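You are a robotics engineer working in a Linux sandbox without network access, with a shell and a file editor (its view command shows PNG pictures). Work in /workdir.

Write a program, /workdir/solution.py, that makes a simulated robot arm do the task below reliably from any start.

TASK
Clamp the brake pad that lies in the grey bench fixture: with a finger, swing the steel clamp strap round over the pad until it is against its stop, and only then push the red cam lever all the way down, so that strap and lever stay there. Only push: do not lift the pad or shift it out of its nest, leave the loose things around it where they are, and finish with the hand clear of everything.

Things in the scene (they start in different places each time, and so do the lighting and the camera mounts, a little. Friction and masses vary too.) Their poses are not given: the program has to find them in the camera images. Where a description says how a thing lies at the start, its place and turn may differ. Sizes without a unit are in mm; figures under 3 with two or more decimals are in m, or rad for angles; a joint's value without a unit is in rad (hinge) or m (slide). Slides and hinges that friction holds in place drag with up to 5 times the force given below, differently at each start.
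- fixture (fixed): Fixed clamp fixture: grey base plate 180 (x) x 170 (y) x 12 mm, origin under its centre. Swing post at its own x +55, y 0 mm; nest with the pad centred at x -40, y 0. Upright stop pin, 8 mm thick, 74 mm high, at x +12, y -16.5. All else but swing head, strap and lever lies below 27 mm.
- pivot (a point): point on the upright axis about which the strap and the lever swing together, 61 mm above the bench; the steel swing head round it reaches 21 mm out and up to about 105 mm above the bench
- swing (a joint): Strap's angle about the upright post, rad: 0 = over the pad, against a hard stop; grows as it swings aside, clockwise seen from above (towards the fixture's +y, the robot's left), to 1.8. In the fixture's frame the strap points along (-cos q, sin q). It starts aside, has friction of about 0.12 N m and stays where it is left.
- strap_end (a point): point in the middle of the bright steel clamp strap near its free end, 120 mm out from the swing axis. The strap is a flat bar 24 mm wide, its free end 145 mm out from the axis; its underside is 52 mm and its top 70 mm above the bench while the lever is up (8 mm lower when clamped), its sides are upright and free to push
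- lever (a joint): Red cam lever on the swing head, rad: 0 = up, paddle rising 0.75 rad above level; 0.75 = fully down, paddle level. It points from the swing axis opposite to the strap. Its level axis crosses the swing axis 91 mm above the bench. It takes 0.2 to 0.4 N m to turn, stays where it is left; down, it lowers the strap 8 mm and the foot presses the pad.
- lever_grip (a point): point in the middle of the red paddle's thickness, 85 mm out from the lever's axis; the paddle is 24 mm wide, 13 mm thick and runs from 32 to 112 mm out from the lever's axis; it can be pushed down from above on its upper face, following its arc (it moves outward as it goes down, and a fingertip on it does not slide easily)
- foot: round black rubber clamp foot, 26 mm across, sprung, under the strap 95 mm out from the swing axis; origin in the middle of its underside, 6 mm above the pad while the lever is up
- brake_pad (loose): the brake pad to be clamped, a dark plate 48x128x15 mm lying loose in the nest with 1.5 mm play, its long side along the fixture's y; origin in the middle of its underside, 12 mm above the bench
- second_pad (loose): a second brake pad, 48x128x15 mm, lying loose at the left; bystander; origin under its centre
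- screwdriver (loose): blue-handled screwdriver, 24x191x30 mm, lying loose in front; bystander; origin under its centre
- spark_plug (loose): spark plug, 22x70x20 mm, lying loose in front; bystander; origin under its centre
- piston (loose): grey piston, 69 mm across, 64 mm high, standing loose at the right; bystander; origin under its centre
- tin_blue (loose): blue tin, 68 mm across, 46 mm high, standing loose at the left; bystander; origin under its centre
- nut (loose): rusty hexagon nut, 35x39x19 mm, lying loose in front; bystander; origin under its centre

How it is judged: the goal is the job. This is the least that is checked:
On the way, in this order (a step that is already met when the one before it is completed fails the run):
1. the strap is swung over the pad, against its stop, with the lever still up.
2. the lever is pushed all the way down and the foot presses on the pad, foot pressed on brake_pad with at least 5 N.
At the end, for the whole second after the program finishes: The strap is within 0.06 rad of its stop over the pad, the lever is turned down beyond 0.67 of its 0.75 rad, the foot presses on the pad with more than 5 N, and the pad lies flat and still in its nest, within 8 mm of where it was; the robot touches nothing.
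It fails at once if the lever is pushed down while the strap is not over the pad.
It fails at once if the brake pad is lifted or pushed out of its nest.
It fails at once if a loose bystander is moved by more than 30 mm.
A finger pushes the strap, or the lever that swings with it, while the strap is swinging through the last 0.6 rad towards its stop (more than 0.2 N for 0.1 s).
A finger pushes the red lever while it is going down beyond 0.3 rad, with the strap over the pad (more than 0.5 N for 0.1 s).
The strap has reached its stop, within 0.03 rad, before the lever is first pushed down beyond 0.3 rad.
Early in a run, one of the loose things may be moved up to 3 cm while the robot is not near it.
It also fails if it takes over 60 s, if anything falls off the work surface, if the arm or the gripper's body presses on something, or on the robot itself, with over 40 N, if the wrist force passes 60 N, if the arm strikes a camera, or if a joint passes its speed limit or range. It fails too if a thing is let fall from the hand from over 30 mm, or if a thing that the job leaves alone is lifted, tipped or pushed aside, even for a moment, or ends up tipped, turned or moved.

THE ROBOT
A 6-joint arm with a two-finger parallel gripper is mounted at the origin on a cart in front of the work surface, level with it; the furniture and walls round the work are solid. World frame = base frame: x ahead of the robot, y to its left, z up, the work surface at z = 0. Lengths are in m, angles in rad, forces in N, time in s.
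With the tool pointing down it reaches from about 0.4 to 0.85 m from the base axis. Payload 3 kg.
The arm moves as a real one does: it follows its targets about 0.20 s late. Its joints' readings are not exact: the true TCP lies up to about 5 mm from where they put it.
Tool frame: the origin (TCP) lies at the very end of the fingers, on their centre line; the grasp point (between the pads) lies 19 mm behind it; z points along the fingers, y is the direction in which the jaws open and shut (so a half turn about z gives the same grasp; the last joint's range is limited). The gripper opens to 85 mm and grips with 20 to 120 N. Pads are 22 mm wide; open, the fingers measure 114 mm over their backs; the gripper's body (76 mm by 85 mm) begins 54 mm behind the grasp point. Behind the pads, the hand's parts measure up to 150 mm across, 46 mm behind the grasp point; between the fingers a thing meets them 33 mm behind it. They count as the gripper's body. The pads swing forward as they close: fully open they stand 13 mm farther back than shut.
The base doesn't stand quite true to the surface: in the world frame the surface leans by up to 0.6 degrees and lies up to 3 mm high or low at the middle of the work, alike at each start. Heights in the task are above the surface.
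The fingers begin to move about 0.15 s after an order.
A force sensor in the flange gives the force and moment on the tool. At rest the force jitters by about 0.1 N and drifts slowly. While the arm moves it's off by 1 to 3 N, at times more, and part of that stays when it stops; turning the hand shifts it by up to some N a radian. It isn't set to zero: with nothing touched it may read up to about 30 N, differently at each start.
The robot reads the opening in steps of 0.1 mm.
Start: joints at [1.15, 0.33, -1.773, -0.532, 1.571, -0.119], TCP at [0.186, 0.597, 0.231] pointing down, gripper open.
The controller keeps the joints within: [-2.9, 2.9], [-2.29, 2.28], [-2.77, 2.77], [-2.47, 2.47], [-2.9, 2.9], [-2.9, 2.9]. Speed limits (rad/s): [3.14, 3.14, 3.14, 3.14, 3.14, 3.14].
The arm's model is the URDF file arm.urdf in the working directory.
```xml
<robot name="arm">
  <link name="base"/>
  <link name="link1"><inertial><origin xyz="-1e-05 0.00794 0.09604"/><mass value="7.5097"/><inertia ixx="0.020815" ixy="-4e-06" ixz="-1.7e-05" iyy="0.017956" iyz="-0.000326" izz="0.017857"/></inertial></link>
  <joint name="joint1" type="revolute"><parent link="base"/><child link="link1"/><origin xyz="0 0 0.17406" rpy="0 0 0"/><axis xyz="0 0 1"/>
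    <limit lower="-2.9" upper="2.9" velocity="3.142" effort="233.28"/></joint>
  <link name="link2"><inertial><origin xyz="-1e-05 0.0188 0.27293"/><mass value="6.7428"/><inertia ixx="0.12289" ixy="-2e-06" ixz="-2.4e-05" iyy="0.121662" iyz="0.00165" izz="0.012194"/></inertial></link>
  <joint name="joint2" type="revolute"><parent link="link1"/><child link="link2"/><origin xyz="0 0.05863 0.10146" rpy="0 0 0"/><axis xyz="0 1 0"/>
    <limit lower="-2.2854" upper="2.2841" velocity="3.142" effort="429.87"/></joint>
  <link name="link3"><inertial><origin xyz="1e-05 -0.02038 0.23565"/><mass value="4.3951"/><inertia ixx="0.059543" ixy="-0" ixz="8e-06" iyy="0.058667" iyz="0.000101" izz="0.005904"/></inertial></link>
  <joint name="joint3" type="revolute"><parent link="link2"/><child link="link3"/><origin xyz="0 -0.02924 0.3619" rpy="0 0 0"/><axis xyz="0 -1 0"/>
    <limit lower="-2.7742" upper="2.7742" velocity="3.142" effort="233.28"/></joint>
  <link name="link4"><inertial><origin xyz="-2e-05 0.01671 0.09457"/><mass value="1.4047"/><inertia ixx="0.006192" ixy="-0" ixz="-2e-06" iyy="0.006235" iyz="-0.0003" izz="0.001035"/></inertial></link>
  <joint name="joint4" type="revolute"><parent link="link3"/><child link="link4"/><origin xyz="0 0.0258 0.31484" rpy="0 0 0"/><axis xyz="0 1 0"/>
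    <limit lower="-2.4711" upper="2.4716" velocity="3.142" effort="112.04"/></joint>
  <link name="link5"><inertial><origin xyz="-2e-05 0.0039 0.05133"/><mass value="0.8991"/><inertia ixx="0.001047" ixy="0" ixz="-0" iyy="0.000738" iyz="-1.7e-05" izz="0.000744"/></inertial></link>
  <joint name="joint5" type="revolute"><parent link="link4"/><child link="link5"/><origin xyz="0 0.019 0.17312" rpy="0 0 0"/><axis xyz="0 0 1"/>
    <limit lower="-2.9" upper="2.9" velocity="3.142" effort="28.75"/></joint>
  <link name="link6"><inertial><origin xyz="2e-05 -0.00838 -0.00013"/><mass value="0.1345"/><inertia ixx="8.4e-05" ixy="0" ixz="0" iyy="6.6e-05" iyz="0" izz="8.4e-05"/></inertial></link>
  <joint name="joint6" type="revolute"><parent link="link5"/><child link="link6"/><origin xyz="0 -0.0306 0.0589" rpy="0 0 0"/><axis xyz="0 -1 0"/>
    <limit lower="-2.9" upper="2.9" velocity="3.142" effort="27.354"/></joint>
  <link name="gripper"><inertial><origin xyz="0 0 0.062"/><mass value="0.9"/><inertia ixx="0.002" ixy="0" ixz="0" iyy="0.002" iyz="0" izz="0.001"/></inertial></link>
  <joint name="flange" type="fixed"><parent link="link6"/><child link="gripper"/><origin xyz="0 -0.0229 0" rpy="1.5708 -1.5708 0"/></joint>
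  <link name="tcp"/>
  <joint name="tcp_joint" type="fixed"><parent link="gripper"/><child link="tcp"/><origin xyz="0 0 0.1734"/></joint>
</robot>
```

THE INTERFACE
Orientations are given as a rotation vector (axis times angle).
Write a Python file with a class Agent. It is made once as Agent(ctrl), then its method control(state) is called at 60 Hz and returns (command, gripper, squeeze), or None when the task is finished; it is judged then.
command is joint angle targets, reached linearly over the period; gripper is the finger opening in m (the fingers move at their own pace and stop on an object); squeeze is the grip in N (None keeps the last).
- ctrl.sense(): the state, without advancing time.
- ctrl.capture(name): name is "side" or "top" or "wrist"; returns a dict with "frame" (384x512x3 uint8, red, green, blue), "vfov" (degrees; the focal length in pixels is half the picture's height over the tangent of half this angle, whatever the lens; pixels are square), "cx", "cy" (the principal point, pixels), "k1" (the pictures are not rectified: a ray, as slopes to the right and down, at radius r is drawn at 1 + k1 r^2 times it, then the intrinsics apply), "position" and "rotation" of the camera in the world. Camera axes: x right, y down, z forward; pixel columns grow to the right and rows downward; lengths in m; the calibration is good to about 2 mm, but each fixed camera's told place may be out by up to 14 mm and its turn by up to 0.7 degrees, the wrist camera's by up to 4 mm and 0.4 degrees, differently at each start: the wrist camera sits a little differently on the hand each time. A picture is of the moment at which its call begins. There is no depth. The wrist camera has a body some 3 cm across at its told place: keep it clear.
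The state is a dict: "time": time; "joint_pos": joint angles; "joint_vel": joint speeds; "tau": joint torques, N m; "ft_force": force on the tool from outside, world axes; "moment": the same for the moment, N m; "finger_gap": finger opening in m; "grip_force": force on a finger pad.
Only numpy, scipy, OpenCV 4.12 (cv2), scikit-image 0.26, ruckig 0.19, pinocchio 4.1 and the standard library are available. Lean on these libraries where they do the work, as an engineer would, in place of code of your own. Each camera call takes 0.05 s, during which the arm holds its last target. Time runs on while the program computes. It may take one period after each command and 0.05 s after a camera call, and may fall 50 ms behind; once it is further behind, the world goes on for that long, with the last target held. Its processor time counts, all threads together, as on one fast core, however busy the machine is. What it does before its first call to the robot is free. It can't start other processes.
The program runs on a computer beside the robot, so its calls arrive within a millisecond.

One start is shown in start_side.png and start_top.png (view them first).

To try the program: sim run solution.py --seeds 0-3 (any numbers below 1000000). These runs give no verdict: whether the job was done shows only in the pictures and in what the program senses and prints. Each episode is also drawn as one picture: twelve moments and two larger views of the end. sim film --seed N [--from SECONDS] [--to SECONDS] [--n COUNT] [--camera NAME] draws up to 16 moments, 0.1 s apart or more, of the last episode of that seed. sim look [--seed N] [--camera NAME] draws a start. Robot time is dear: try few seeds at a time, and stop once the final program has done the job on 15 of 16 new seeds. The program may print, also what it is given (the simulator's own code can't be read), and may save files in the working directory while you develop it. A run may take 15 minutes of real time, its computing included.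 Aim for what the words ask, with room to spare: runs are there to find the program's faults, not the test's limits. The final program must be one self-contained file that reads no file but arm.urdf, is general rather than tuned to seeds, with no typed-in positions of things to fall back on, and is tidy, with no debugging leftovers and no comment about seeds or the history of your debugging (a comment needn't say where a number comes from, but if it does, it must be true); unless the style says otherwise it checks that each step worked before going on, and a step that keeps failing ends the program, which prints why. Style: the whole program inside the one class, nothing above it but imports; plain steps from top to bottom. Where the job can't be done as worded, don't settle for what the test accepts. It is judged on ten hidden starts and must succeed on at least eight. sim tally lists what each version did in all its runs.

View /workdir/start_side.png

View /workdir/start_top.png

```bash
cd /workdir; ls -la; sim --help; cat arm.urdf | head -5; nproc; python -V
```

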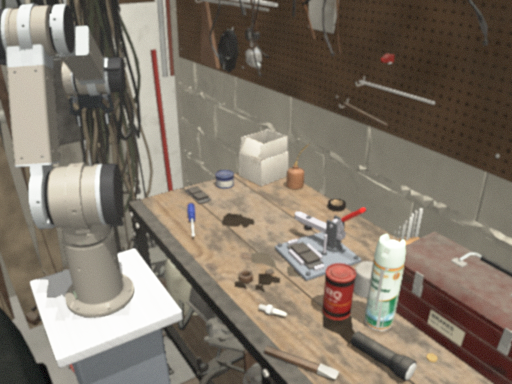

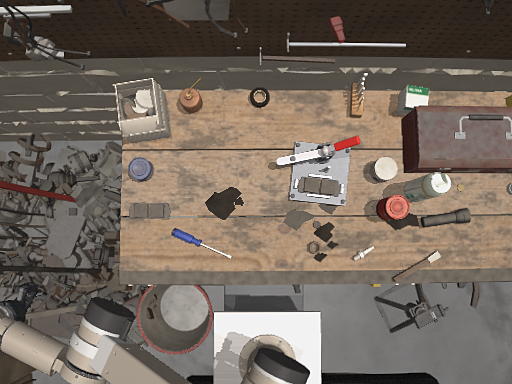

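```text
total 664
drwxr-xr-x  3 agent agent   4096 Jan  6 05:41 .
drwxr-xr-x 23 root  root    4096 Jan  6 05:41 ..
-rw-r--r--  1 agent agent   3056 Jan  1  1970 arm.urdf
drwxr-xr-x  2 agent agent   4096 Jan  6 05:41 pics
-rw-r--r--  1 agent agent 332614 Jan  1  1970 start_side.png
-rw-r--r--  1 agent agent 327491 Jan  1  1970 start_top.png
usage: sim [-h] {run,look,film,tally} ...

positional arguments:
  {run,look,film,tally}

options:
  -h, --help            show this help message and exit
<robot name="arm">
  <link name="base"/>
  <link name="link1"><inertial><origin xyz="-1e-05 0.00794 0.09604"/><mass value="7.5097"/><inertia ixx="0.020815" ixy="-4e-06" ixz="-1.7e-05" iyy="0.017956" iyz="-0.000326" izz="0.017857"/></inertial></link>
  <joint name="joint1" type="revolute"><parent link="base"/><child link="link1"/><origin xyz="0 0 0.17406" rpy="0 0 0"/><axis xyz="0 0 1"/>
    <limit lower="-2.9" upper="2.9" velocity="3.142" effort="233.28"/></joint>
4
Python 3.13.15
```

```bash
cd /workdir; for c in run look film tally; do sim $c --help; done; for s in 0 1 2 3; do sim look --seed $s --camera top; done; sim look --seed 0 --camera wrist; ls pics
```

```text
usage: sim run [-h] [--seeds SEEDS] [--film] program

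positional arguments:
  program

options:
  -h, --help     show this help message and exit
  --seeds SEEDS
  --film
usage: sim look [-h] [--seed SEED] [--camera CAMERA]

options:
  -h, --help       show this help message and exit
  --seed SEED
  --camera CAMERA
usage: sim film [-h] [--seed SEED] [--from START] [--to STOP] [--n N]
                [--camera CAMERA]

options:
  -h, --help       show this help message and exit
  --seed SEED
  --from START
  --to STOP
  --n N
  --camera CAMERA
usage: sim tally [-h] [program]

positional arguments:
  program

options:
  -h, --help  show this help message and exit
picture: /workdir/pics/look_1.png
picture: /workdir/pics/look_2.png
picture: /workdir/pics/look_3.png
picture: /workdir/pics/look_4.png
picture: /workdir/pics/look_5.png
look_1.png
look_2.png
look_3.png
look_4.png
look_5.png
```

```bash
cd /workdir; for s in 4 5 6 7 8 9 10 11; do sim look --seed $s --camera top; done >/dev/null; python -c "
import cv2,numpy as np
ims=[cv2.imread(f'pics/look_{i}.png') for i in [1,2,3,4,6,7,8,9,10,11,12,13]]
print(ims[0].shape)
c=[cv2.resize(i[60:290,190:480],None,fx=1.7,fy=1.7,interpolation=cv2.INTER_CUBIC) for i in ims]
cv2.imwrite('m.png',np.vstack([np.hstack(c[i:i+4]) for i in (0,4,8)]))"
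```

View /workdir/m.png

View /workdir/pics/look_5.png

```text
(384, 512, 3)
```

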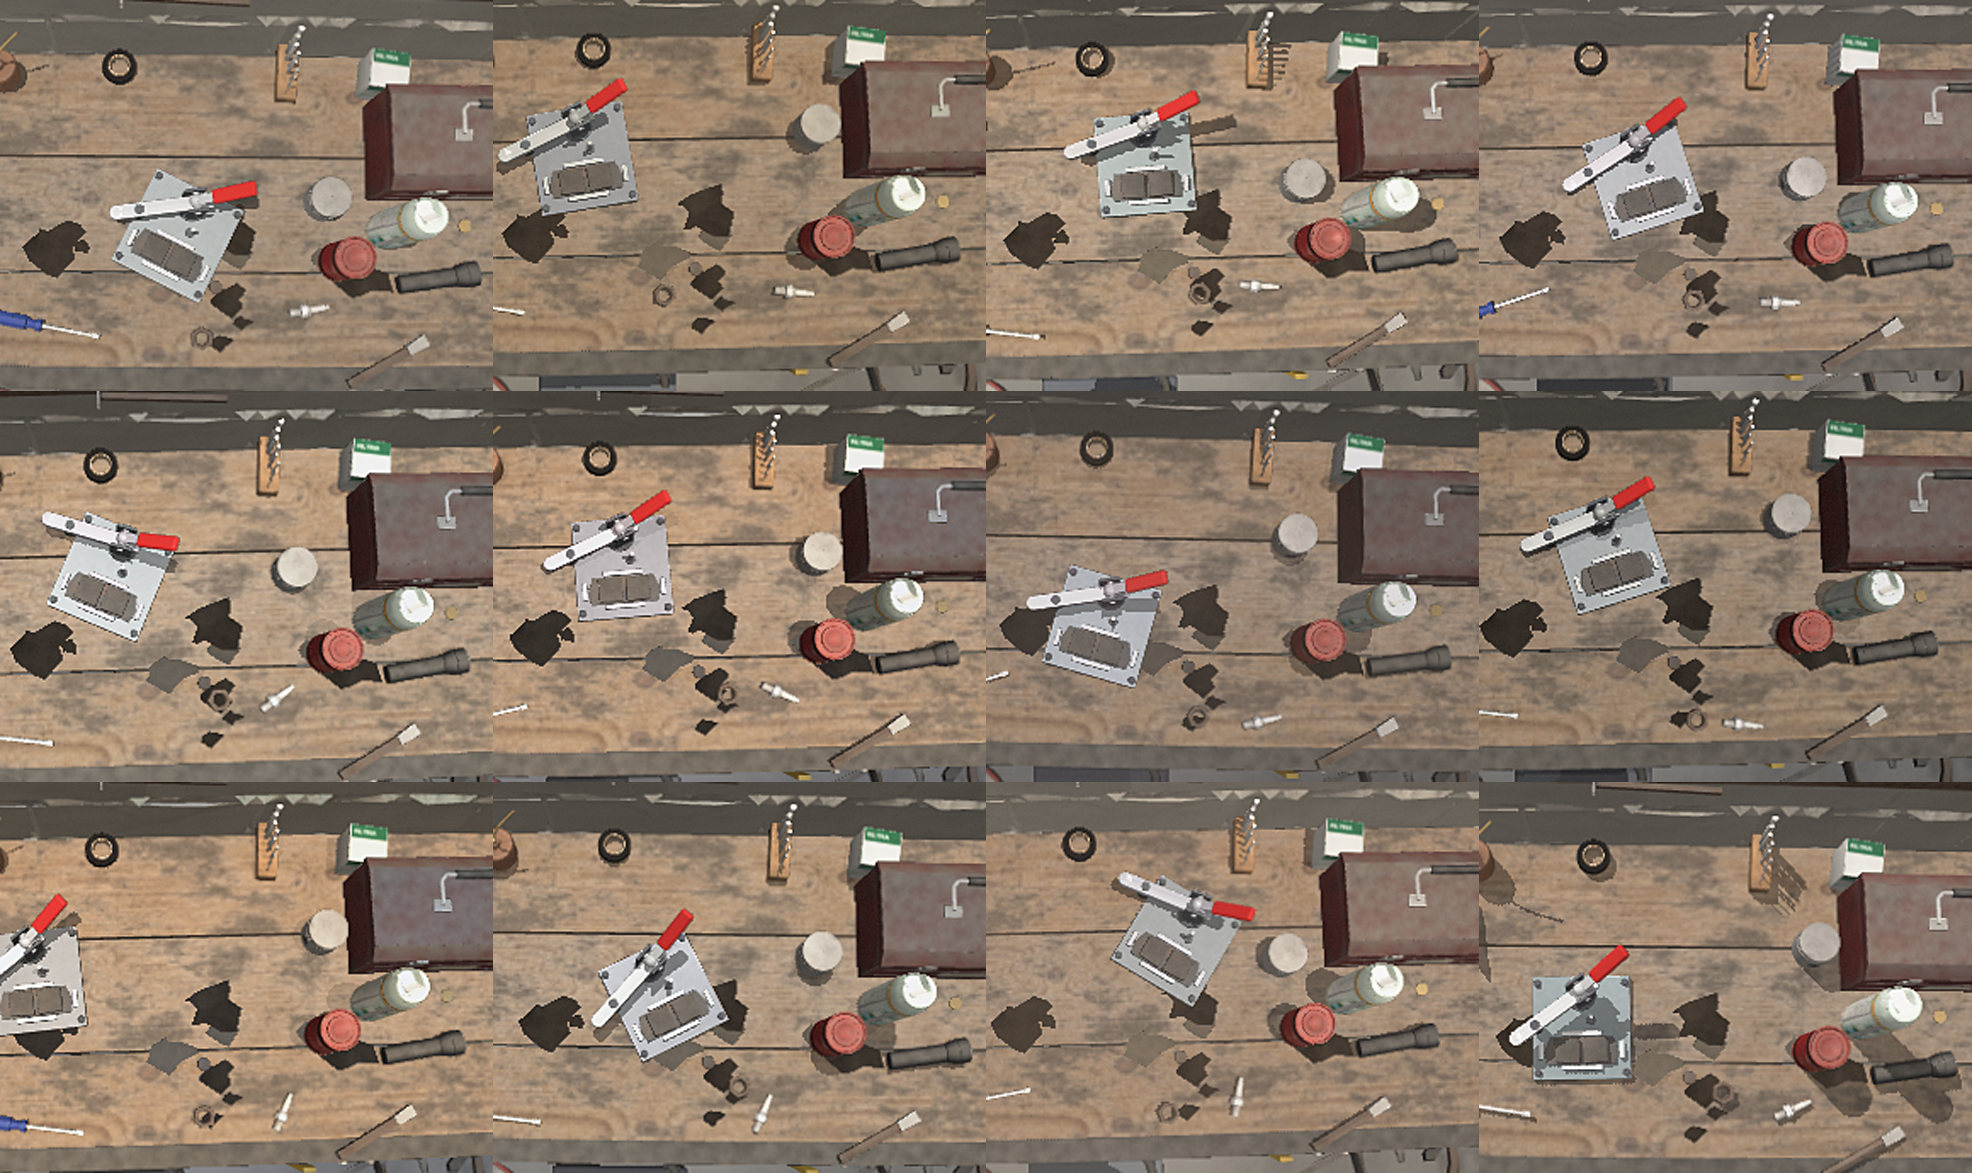

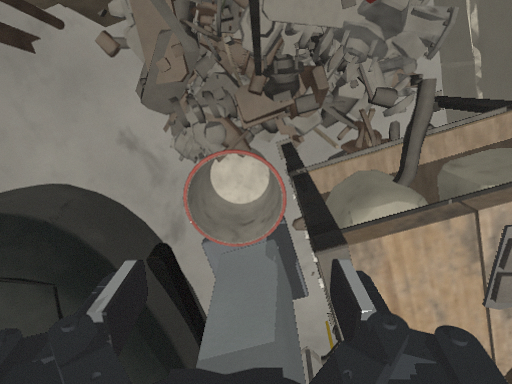

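```bash
cd /workdir; mkdir -p d; cat > probe.py <<'E'
import numpy as np, pinocchio as pin, pickle
np.set_printoptions(precision=4,suppress=True)
class Agent:
    def __init__(s,c):
        s.c=c
        m=pin.buildModelFromUrdf('arm.urdf');d=m.createData()
        st=c.sense();print(st)
        pin.framesForwardKinematics(m,d,np.array(st['joint_pos']));T=d.oMf[m.getFrameId('tcp')];print(T)
        o={}
        for n in('top','side','wrist'):
            p=c.capture(n);o[n]=p;print(n,{k:v for k,v in p.items() if k!='frame'})
        pickle.dump(o,open('d/p0.pkl','wb'))
        print(T.rotation.T@(np.array(p['position'])-T.translation), T.rotation.T@pin.exp3(np.array(p['rotation'])))
    def control(s,st): return None
E
sim run probe.py --seeds 0
```

```text
seed 0: ran (1.45 s)
  peaks (forces smoothed over 0.04 s; joint_speed as a share of its limit): {'wrist_N': 0.02, 'joint_speed': 0.0}
  printed:
    {'time': 0.0, 'joint_pos': array([ 1.1499,  0.3304, -1.7733, -0.5317,  1.5708, -0.119 ]), 'joint_vel': array([ 0.0006, -0.0004, -0.0011, -0.0006, -0.0011,  0.    ]), 'tau': array([  0.1794, -49.315 ,  28.0721,  -5.6588,   0.0025,   0.0086]), 'ft_force': array([  4.2938,   7.6106, -12.7067]), 'moment': array([ 0.1945, -0.2509, -0.0841]), 'grip_force': 0.0, 'finger_gap': 0.08536}
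      R =
         0.29734     0.954772 -0.000493374
        0.954771     -0.29734  -0.00108776
     -0.00118527 -0.000147624    -0.999999
      p = 0.185749  0.59651 0.230731
    
    top {'vfov': 43.81154080316774, 'cx': 256.37950190467075, 'cy': 188.48329035232402, 'k1': -0.09953273108012994, 'position': array([0.3719, 0.0404, 1.4211]), 'rotation': array([-2.1637,  2.1693, -0.133 ])}
    side {'vfov': 45.608062628657215, 'cx': 268.74690449436554, 'cy': 194.31375511693238, 'k1': -0.14474450832570251, 'position': array([-0.162 , -0.9506,  0.7211]), 'rotation': array([-1.975 ,  0.6428, -0.3587])}
    wrist {'vfov': 61.9879557493787, 'cx': 258.0362601295959, 'cy': 191.03489154725426, 'k1': 0.01793375503098731, 'position': array([0.2206, 0.6729, 0.3731]), 'rotation': array([ 2.7843, -0.4225, -0.0697])}
    [ 0.0831  0.0105 -0.1425] [[ 0.0007 -0.947  -0.3213]
     [ 1.      0.0006  0.0006]
     [-0.0004 -0.3213  0.947 ]]
1 run
```

```bash
cd /workdir; cat > t1.py <<'E'
import cv2,numpy as np,pickle
from scipy.spatial.transform import Rotation as R
p=pickle.load(open('d/p0.pkl','rb'))['top']
f=192/np.tan(np.radians(p['vfov'])/2);K=np.array([[f,0,p['cx']],[0,f,p['cy']],[0,0,1]])
for i in [1,2,3,4,6,7,8,9,10,11,12,13]:
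    im=cv2.imread(f'pics/look_{i}.png').astype(int)
    b,g,r=im[...,0],im[...,1],im[...,2]
    m=((r>2.2*g)&(r>2.2*b)&(r>90)).astype(np.uint8)
    n,l,s,c=cv2.connectedComponentsWithStats(m)
    print(i)
    for k in range(1,n):
        if s[k,4]<40: continue
        px=np.argwhere(l==k)[:,::-1].astype(float)
        u=cv2.undistortPoints(px[:,None],K,np.array([p['k1'],0,0,0]))[:,0]
        d=R.from_rotvec(p['rotation']).apply(np.c_[u,np.ones(len(u))])
        w=p['position']+d*((0.145-p['position'][2])/d[:,2:])
        print('  ',s[k,4],w.mean(0).round(3),np.sqrt(12*np.linalg.eigvalsh(np.cov(w[:,:2].T))).round(3),im[l==k].mean(0).round())
E
python t1.py
```

```text
1
   222 [ 0.561 -0.163  0.145] [0.023 0.071] [ 50.  55. 218.]
   77 [ 0.456 -0.31   0.145] [0.016 0.039] [ 34.  37. 103.]
2
   213 [0.719 0.029 0.145] [0.023 0.071] [ 46.  51. 204.]
   68 [0.505 0.594 0.145] [0.011 0.053] [33. 37. 92.]
3
   206 [ 0.702 -0.098  0.145] [0.022 0.071] [ 51.  55. 217.]
   85 [ 0.481 -0.295  0.145] [0.017 0.046] [ 34.  38. 109.]
4
   216 [ 0.686 -0.089  0.145] [0.023 0.073] [ 47.  51. 203.]
6
   198 [ 0.628 -0.042  0.145] [0.023 0.064] [ 48.  52. 220.]
7
   202 [ 0.686 -0.042  0.145] [0.022 0.07 ] [ 47.  51. 214.]
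8
   202 [ 0.564 -0.045  0.145] [0.022 0.067] [ 57.  61. 194.]
9
   214 [ 0.709 -0.038  0.145] [0.023 0.07 ] [ 43.  48. 195.]
10
   201 [0.659 0.132 0.145] [0.023 0.067] [ 50.  54. 226.]
11
   209 [ 0.634 -0.081  0.145] [0.022 0.071] [ 42.  46. 188.]
12
   194 [ 0.664 -0.187  0.145] [0.022 0.066] [ 47.  50. 195.]
   242 [0.496 0.652 0.145] [0.013 0.17 ] [38. 41. 97.]
13
   218 [0.578 0.003 0.145] [0.023 0.071] [ 44.  48. 194.]
   84 [ 0.445 -0.302  0.145] [0.017 0.041] [ 34.  37. 111.]
```

```bash
cd /workdir; cat > probe.py <<'E'
import numpy as np, pinocchio as pin, pickle, cv2, time
np.set_printoptions(precision=4,suppress=True)
class Agent:
    def __init__(s,c):
        s.c=c
        s.m=pin.buildModelFromUrdf('arm.urdf');s.d=s.m.createData();s.f=s.m.getFrameId('tcp')
        s.q=np.array(c.sense()['joint_pos']);s.g=s.run()
    def ik(s,p,az):
        T=pin.SE3(pin.exp3(np.array([0,0,az]))@np.diag([1.,-1,-1]),np.array(p));q=s.q.copy()
        for i in range(100):
            pin.framesForwardKinematics(s.m,s.d,q);e=pin.log6(s.d.oMf[s.f].actInv(T)).vector
            J=pin.computeFrameJacobian(s.m,s.d,q,s.f);dq=np.linalg.solve(J,e);q+=dq*min(1,.2/(abs(dq).max()+1e-12))
        return q
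    def go(s,q,T):
        q0=s.q
        for u in np.linspace(0,1,int(T*60)):
            s.q=q0+(q-q0)*u**3*(10-15*u+6*u*u);yield s.q,0.,40
        for i in range(40): yield s.q,0.,40
    def run(s):
        p=s.c.capture('top');o=[p,s.c.capture('side')]
        f=192/np.tan(np.radians(p['vfov'])/2);K=np.array([[f,0,p['cx']],[0,f,p['cy']],[0,0,1]])
        r,g,b=p['frame'].astype(int).transpose(2,0,1)
        n,l,st,c=cv2.connectedComponentsWithStats(((r>2.2*g)&(r>2.2*b)&(r>140)).astype(np.uint8))
        k=1+st[1:,4].argmax();u=cv2.undistortPoints(c[k][None,None],K,np.array([p['k1'],0,0,0]))[0,0]
        d=pin.exp3(p['rotation'])@np.r_[u,1];w=p['position']+d*(.145-p['position'][2])/d[2]
        print(w)
        yield from s.go(s.ik([.35,.45,.32],.8),1.2)
        for dx,dy,z,az,T in[(-.09,.05,.26,0,2),(-.11,.05,.22,0,1),(-.05,.1,.24,-1.2,1.5)]:
            yield from s.go(s.ik([w[0]+dx,w[1]+dy,z],az),T)
            p=s.c.capture('wrist');st=s.c.sense();p['q']=st['joint_pos'];o.append(p)
            pin.framesForwardKinematics(s.m,s.d,np.array(st['joint_pos']));X=s.d.oMf[s.f]
            print(X.translation,X.actInv(p['position']),st['finger_gap'],st['ft_force'],s.q-st['joint_pos'])
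        pickle.dump(o,open('d/v_%d_%d.pkl'%(w[0]*1000,w[1]*1000),'wb'))
    def control(s,st): return next(s.g,None)
E
sim run probe.py --seeds 0-2; sim run probe.py --seeds 11; ls d; python -c "
import pickle,glob,cv2,numpy as np
cv2.imwrite('m.png',np.vstack([np.hstack([v['frame'][...,::-1] for v in pickle.load(open(f,'rb'))[2:]]) for f in sorted(glob.glob('d/v_*'))]))"
```

View /workdir/m.png

```text
seed 0: ran (9.92 s)
  peaks (forces smoothed over 0.04 s; joint_speed as a share of its limit): {'wrist_N': 1.08, 'joint_speed': 0.51}
  printed:
    [ 0.5609 -0.1636  0.145 ]
    [ 0.4709 -0.1136  0.26  ] [ 0.0831  0.0105 -0.1425] 0.0 [ 12.3381  -1.0811 -12.9286] [-0.0001  0.     -0.0001 -0.0002 -0.     -0.0001]
    [ 0.4509 -0.1136  0.22  ] [ 0.0831  0.0105 -0.1425] 0.0 [ 12.8295  -1.0846 -13.0586] [-0.  0. -0.  0. -0.  0.]
    [ 0.5109 -0.0636  0.2399] [ 0.0832  0.0106 -0.1425] 0.0 [  6.4066 -12.4649 -12.7485] [ 0.0001  0.      0.0004  0.0005 -0.      0.0002]
seed 1: ran (9.92 s)
  peaks (forces smoothed over 0.04 s; joint_speed as a share of its limit): {'wrist_N': 0.93, 'joint_speed': 0.49}
  printed:
    [0.6743 0.0184 0.145 ]
    [0.5844 0.0684 0.2601] [ 0.0831  0.0105 -0.1425] 0.0 [-7.4991 -6.7656 -3.6106] [-0.0001  0.     -0.0001 -0.0001 -0.     -0.    ]
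    [0.5643 0.0684 0.22  ] [ 0.0831  0.0105 -0.1425] 0.0 [-7.7217 -7.4175 -2.812 ] [-0.      0.     -0.      0.     -0.     -0.0004]
    [0.6243 0.1183 0.2399] [ 0.0832  0.0106 -0.1425] 0.0 [-10.3154  -0.3645  -3.2112] [ 0.0001  0.      0.0003  0.0004 -0.      0.0001]
seed 2: ran (9.92 s)
  peaks (forces smoothed over 0.04 s; joint_speed as a share of its limit): {'wrist_N': 0.93, 'joint_speed': 0.5}
  printed:
    [ 0.6897 -0.1166  0.145 ]
    [ 0.5997 -0.0666  0.2601] [ 0.0831  0.0105 -0.1425] 0.0 [-1.9745 -3.7139 -9.9678] [-0.0001  0.0001 -0.0002 -0.0001 -0.     -0.0001]
    [ 0.5797 -0.0666  0.22  ] [ 0.0831  0.0105 -0.1425] 0.0 [ -2.9864  -4.265  -10.3683] [-0.  0. -0.  0. -0.  0.]
    [ 0.6396 -0.0167  0.2399] [ 0.0832  0.0106 -0.1425] 0.0 [ -5.0492  -3.2167 -11.5542] [ 0.0001  0.      0.0003  0.0004 -0.      0.0002]
seed 0 drawn, picture: /workdir/pics/film_4_0.png
seed 1 drawn, picture: /workdir/pics/film_4_1.png
seed 2 drawn, picture: /workdir/pics/film_4_2.png
3 run
seed 11: ran (9.92 s)
  peaks (forces smoothed over 0.04 s; joint_speed as a share of its limit): {'wrist_N': 0.93, 'joint_speed': 0.5}
  printed:
    [ 0.5665 -0.0055  0.145 ]
    [0.4765 0.0445 0.26  ] [ 0.0831  0.0105 -0.1425] 0.0 [-7.803   6.5853 -4.3798] [-0.      0.     -0.0001 -0.0001 -0.     -0.0001]
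    [0.4565 0.0445 0.22  ] [ 0.0831  0.0105 -0.1425] 0.0 [-8.0758  6.0296 -3.8218] [ 0.  0. -0.  0. -0. -0.]
    [0.5164 0.0944 0.2399] [ 0.0832  0.0106 -0.1425] 0.0 [-7.4244  8.493  -4.9221] [ 0.0001  0.      0.0004  0.0005 -0.      0.0002]
seed 11 drawn, picture: /workdir/pics/film_5_11.png
1 run
p0.pkl
v_560_-163.pkl
v_566_-5.pkl
v_674_18.pkl
v_689_-116.pkl
```

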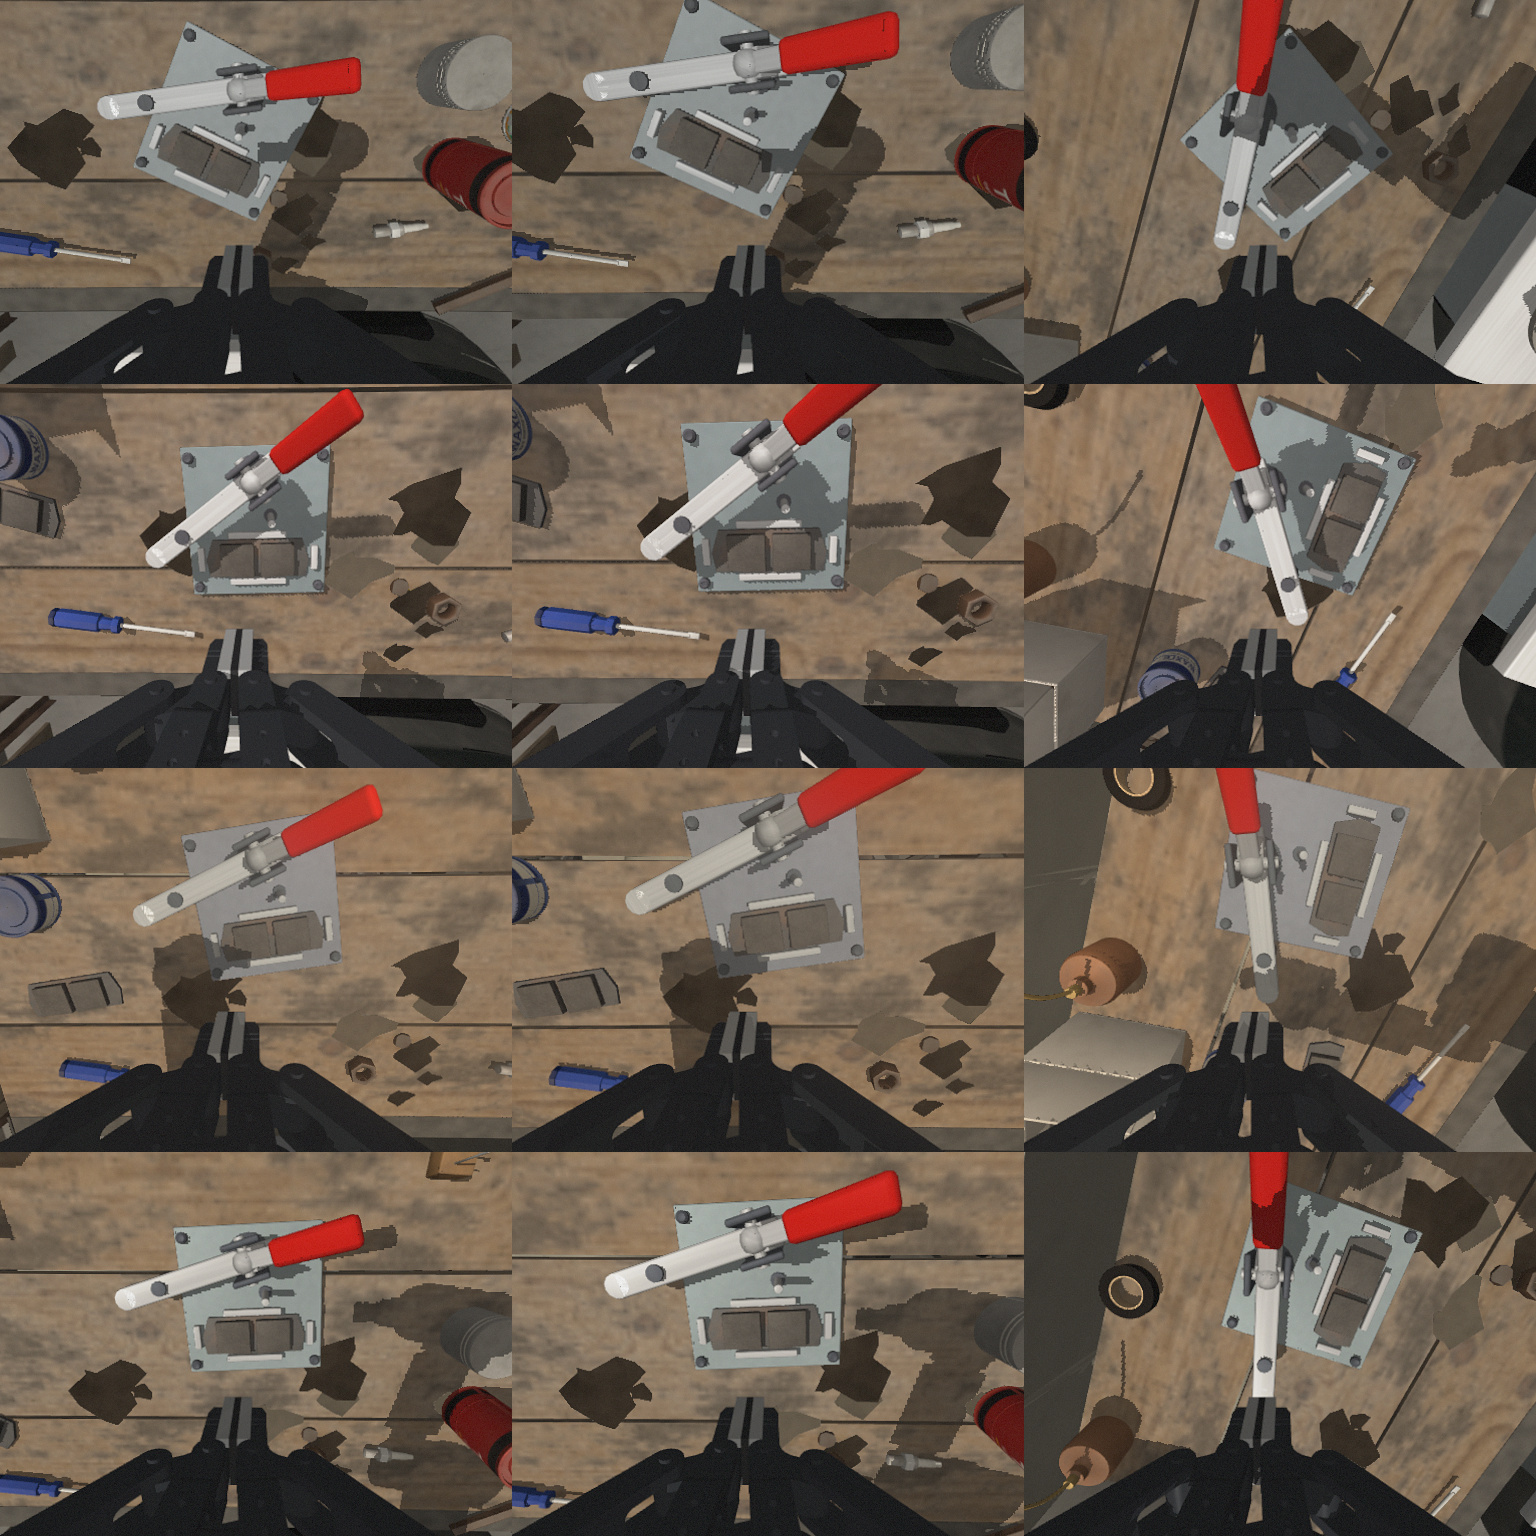

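```bash
cd /workdir; cat > t2.py <<'E'
import cv2,numpy as np,pickle
from scipy.spatial.transform import Rotation as R
o=pickle.load(open('d/v_689_-116.pkl','rb'))
def proj(p,X):
    f=192/np.tan(np.radians(p['vfov'])/2)
    c=R.from_rotvec(p['rotation']).inv().apply(X-p['position']);u=c[:,:2]/c[:,2:]
    return u*(1+p['k1']*(u**2).sum(1,keepdims=True))*f+[p['cx'],p['cy']]
out=[]
for p in o[:2]:
    im=cv2.resize(p['frame'][...,::-1],None,fx=2,fy=2,interpolation=cv2.INTER_CUBIC)
    for x in (.7,.8,.85,.9,.95):
        X=np.c_[np.full(30,x),np.linspace(-.5,.45,30),np.zeros(30)]
        u=(proj(p,X)*2).astype(np.int32);cv2.polylines(im,[u],False,(0,255,0),1);cv2.putText(im,str(x),tuple(u[-1]),0,.4,(0,255,255))
    for y in (-.4,-.2,0,.2,.4):
        X=np.c_[np.linspace(.3,.95,30),np.full(30,y),np.zeros(30)]
        u=(proj(p,X)*2).astype(np.int32);cv2.polylines(im,[u],False,(255,255,0),1);cv2.putText(im,str(y),tuple(u[0]),0,.4,(0,255,255))
    out.append(im)
cv2.imwrite('m.png',np.hstack(out))
E
python t2.py
```

View /workdir/m.png

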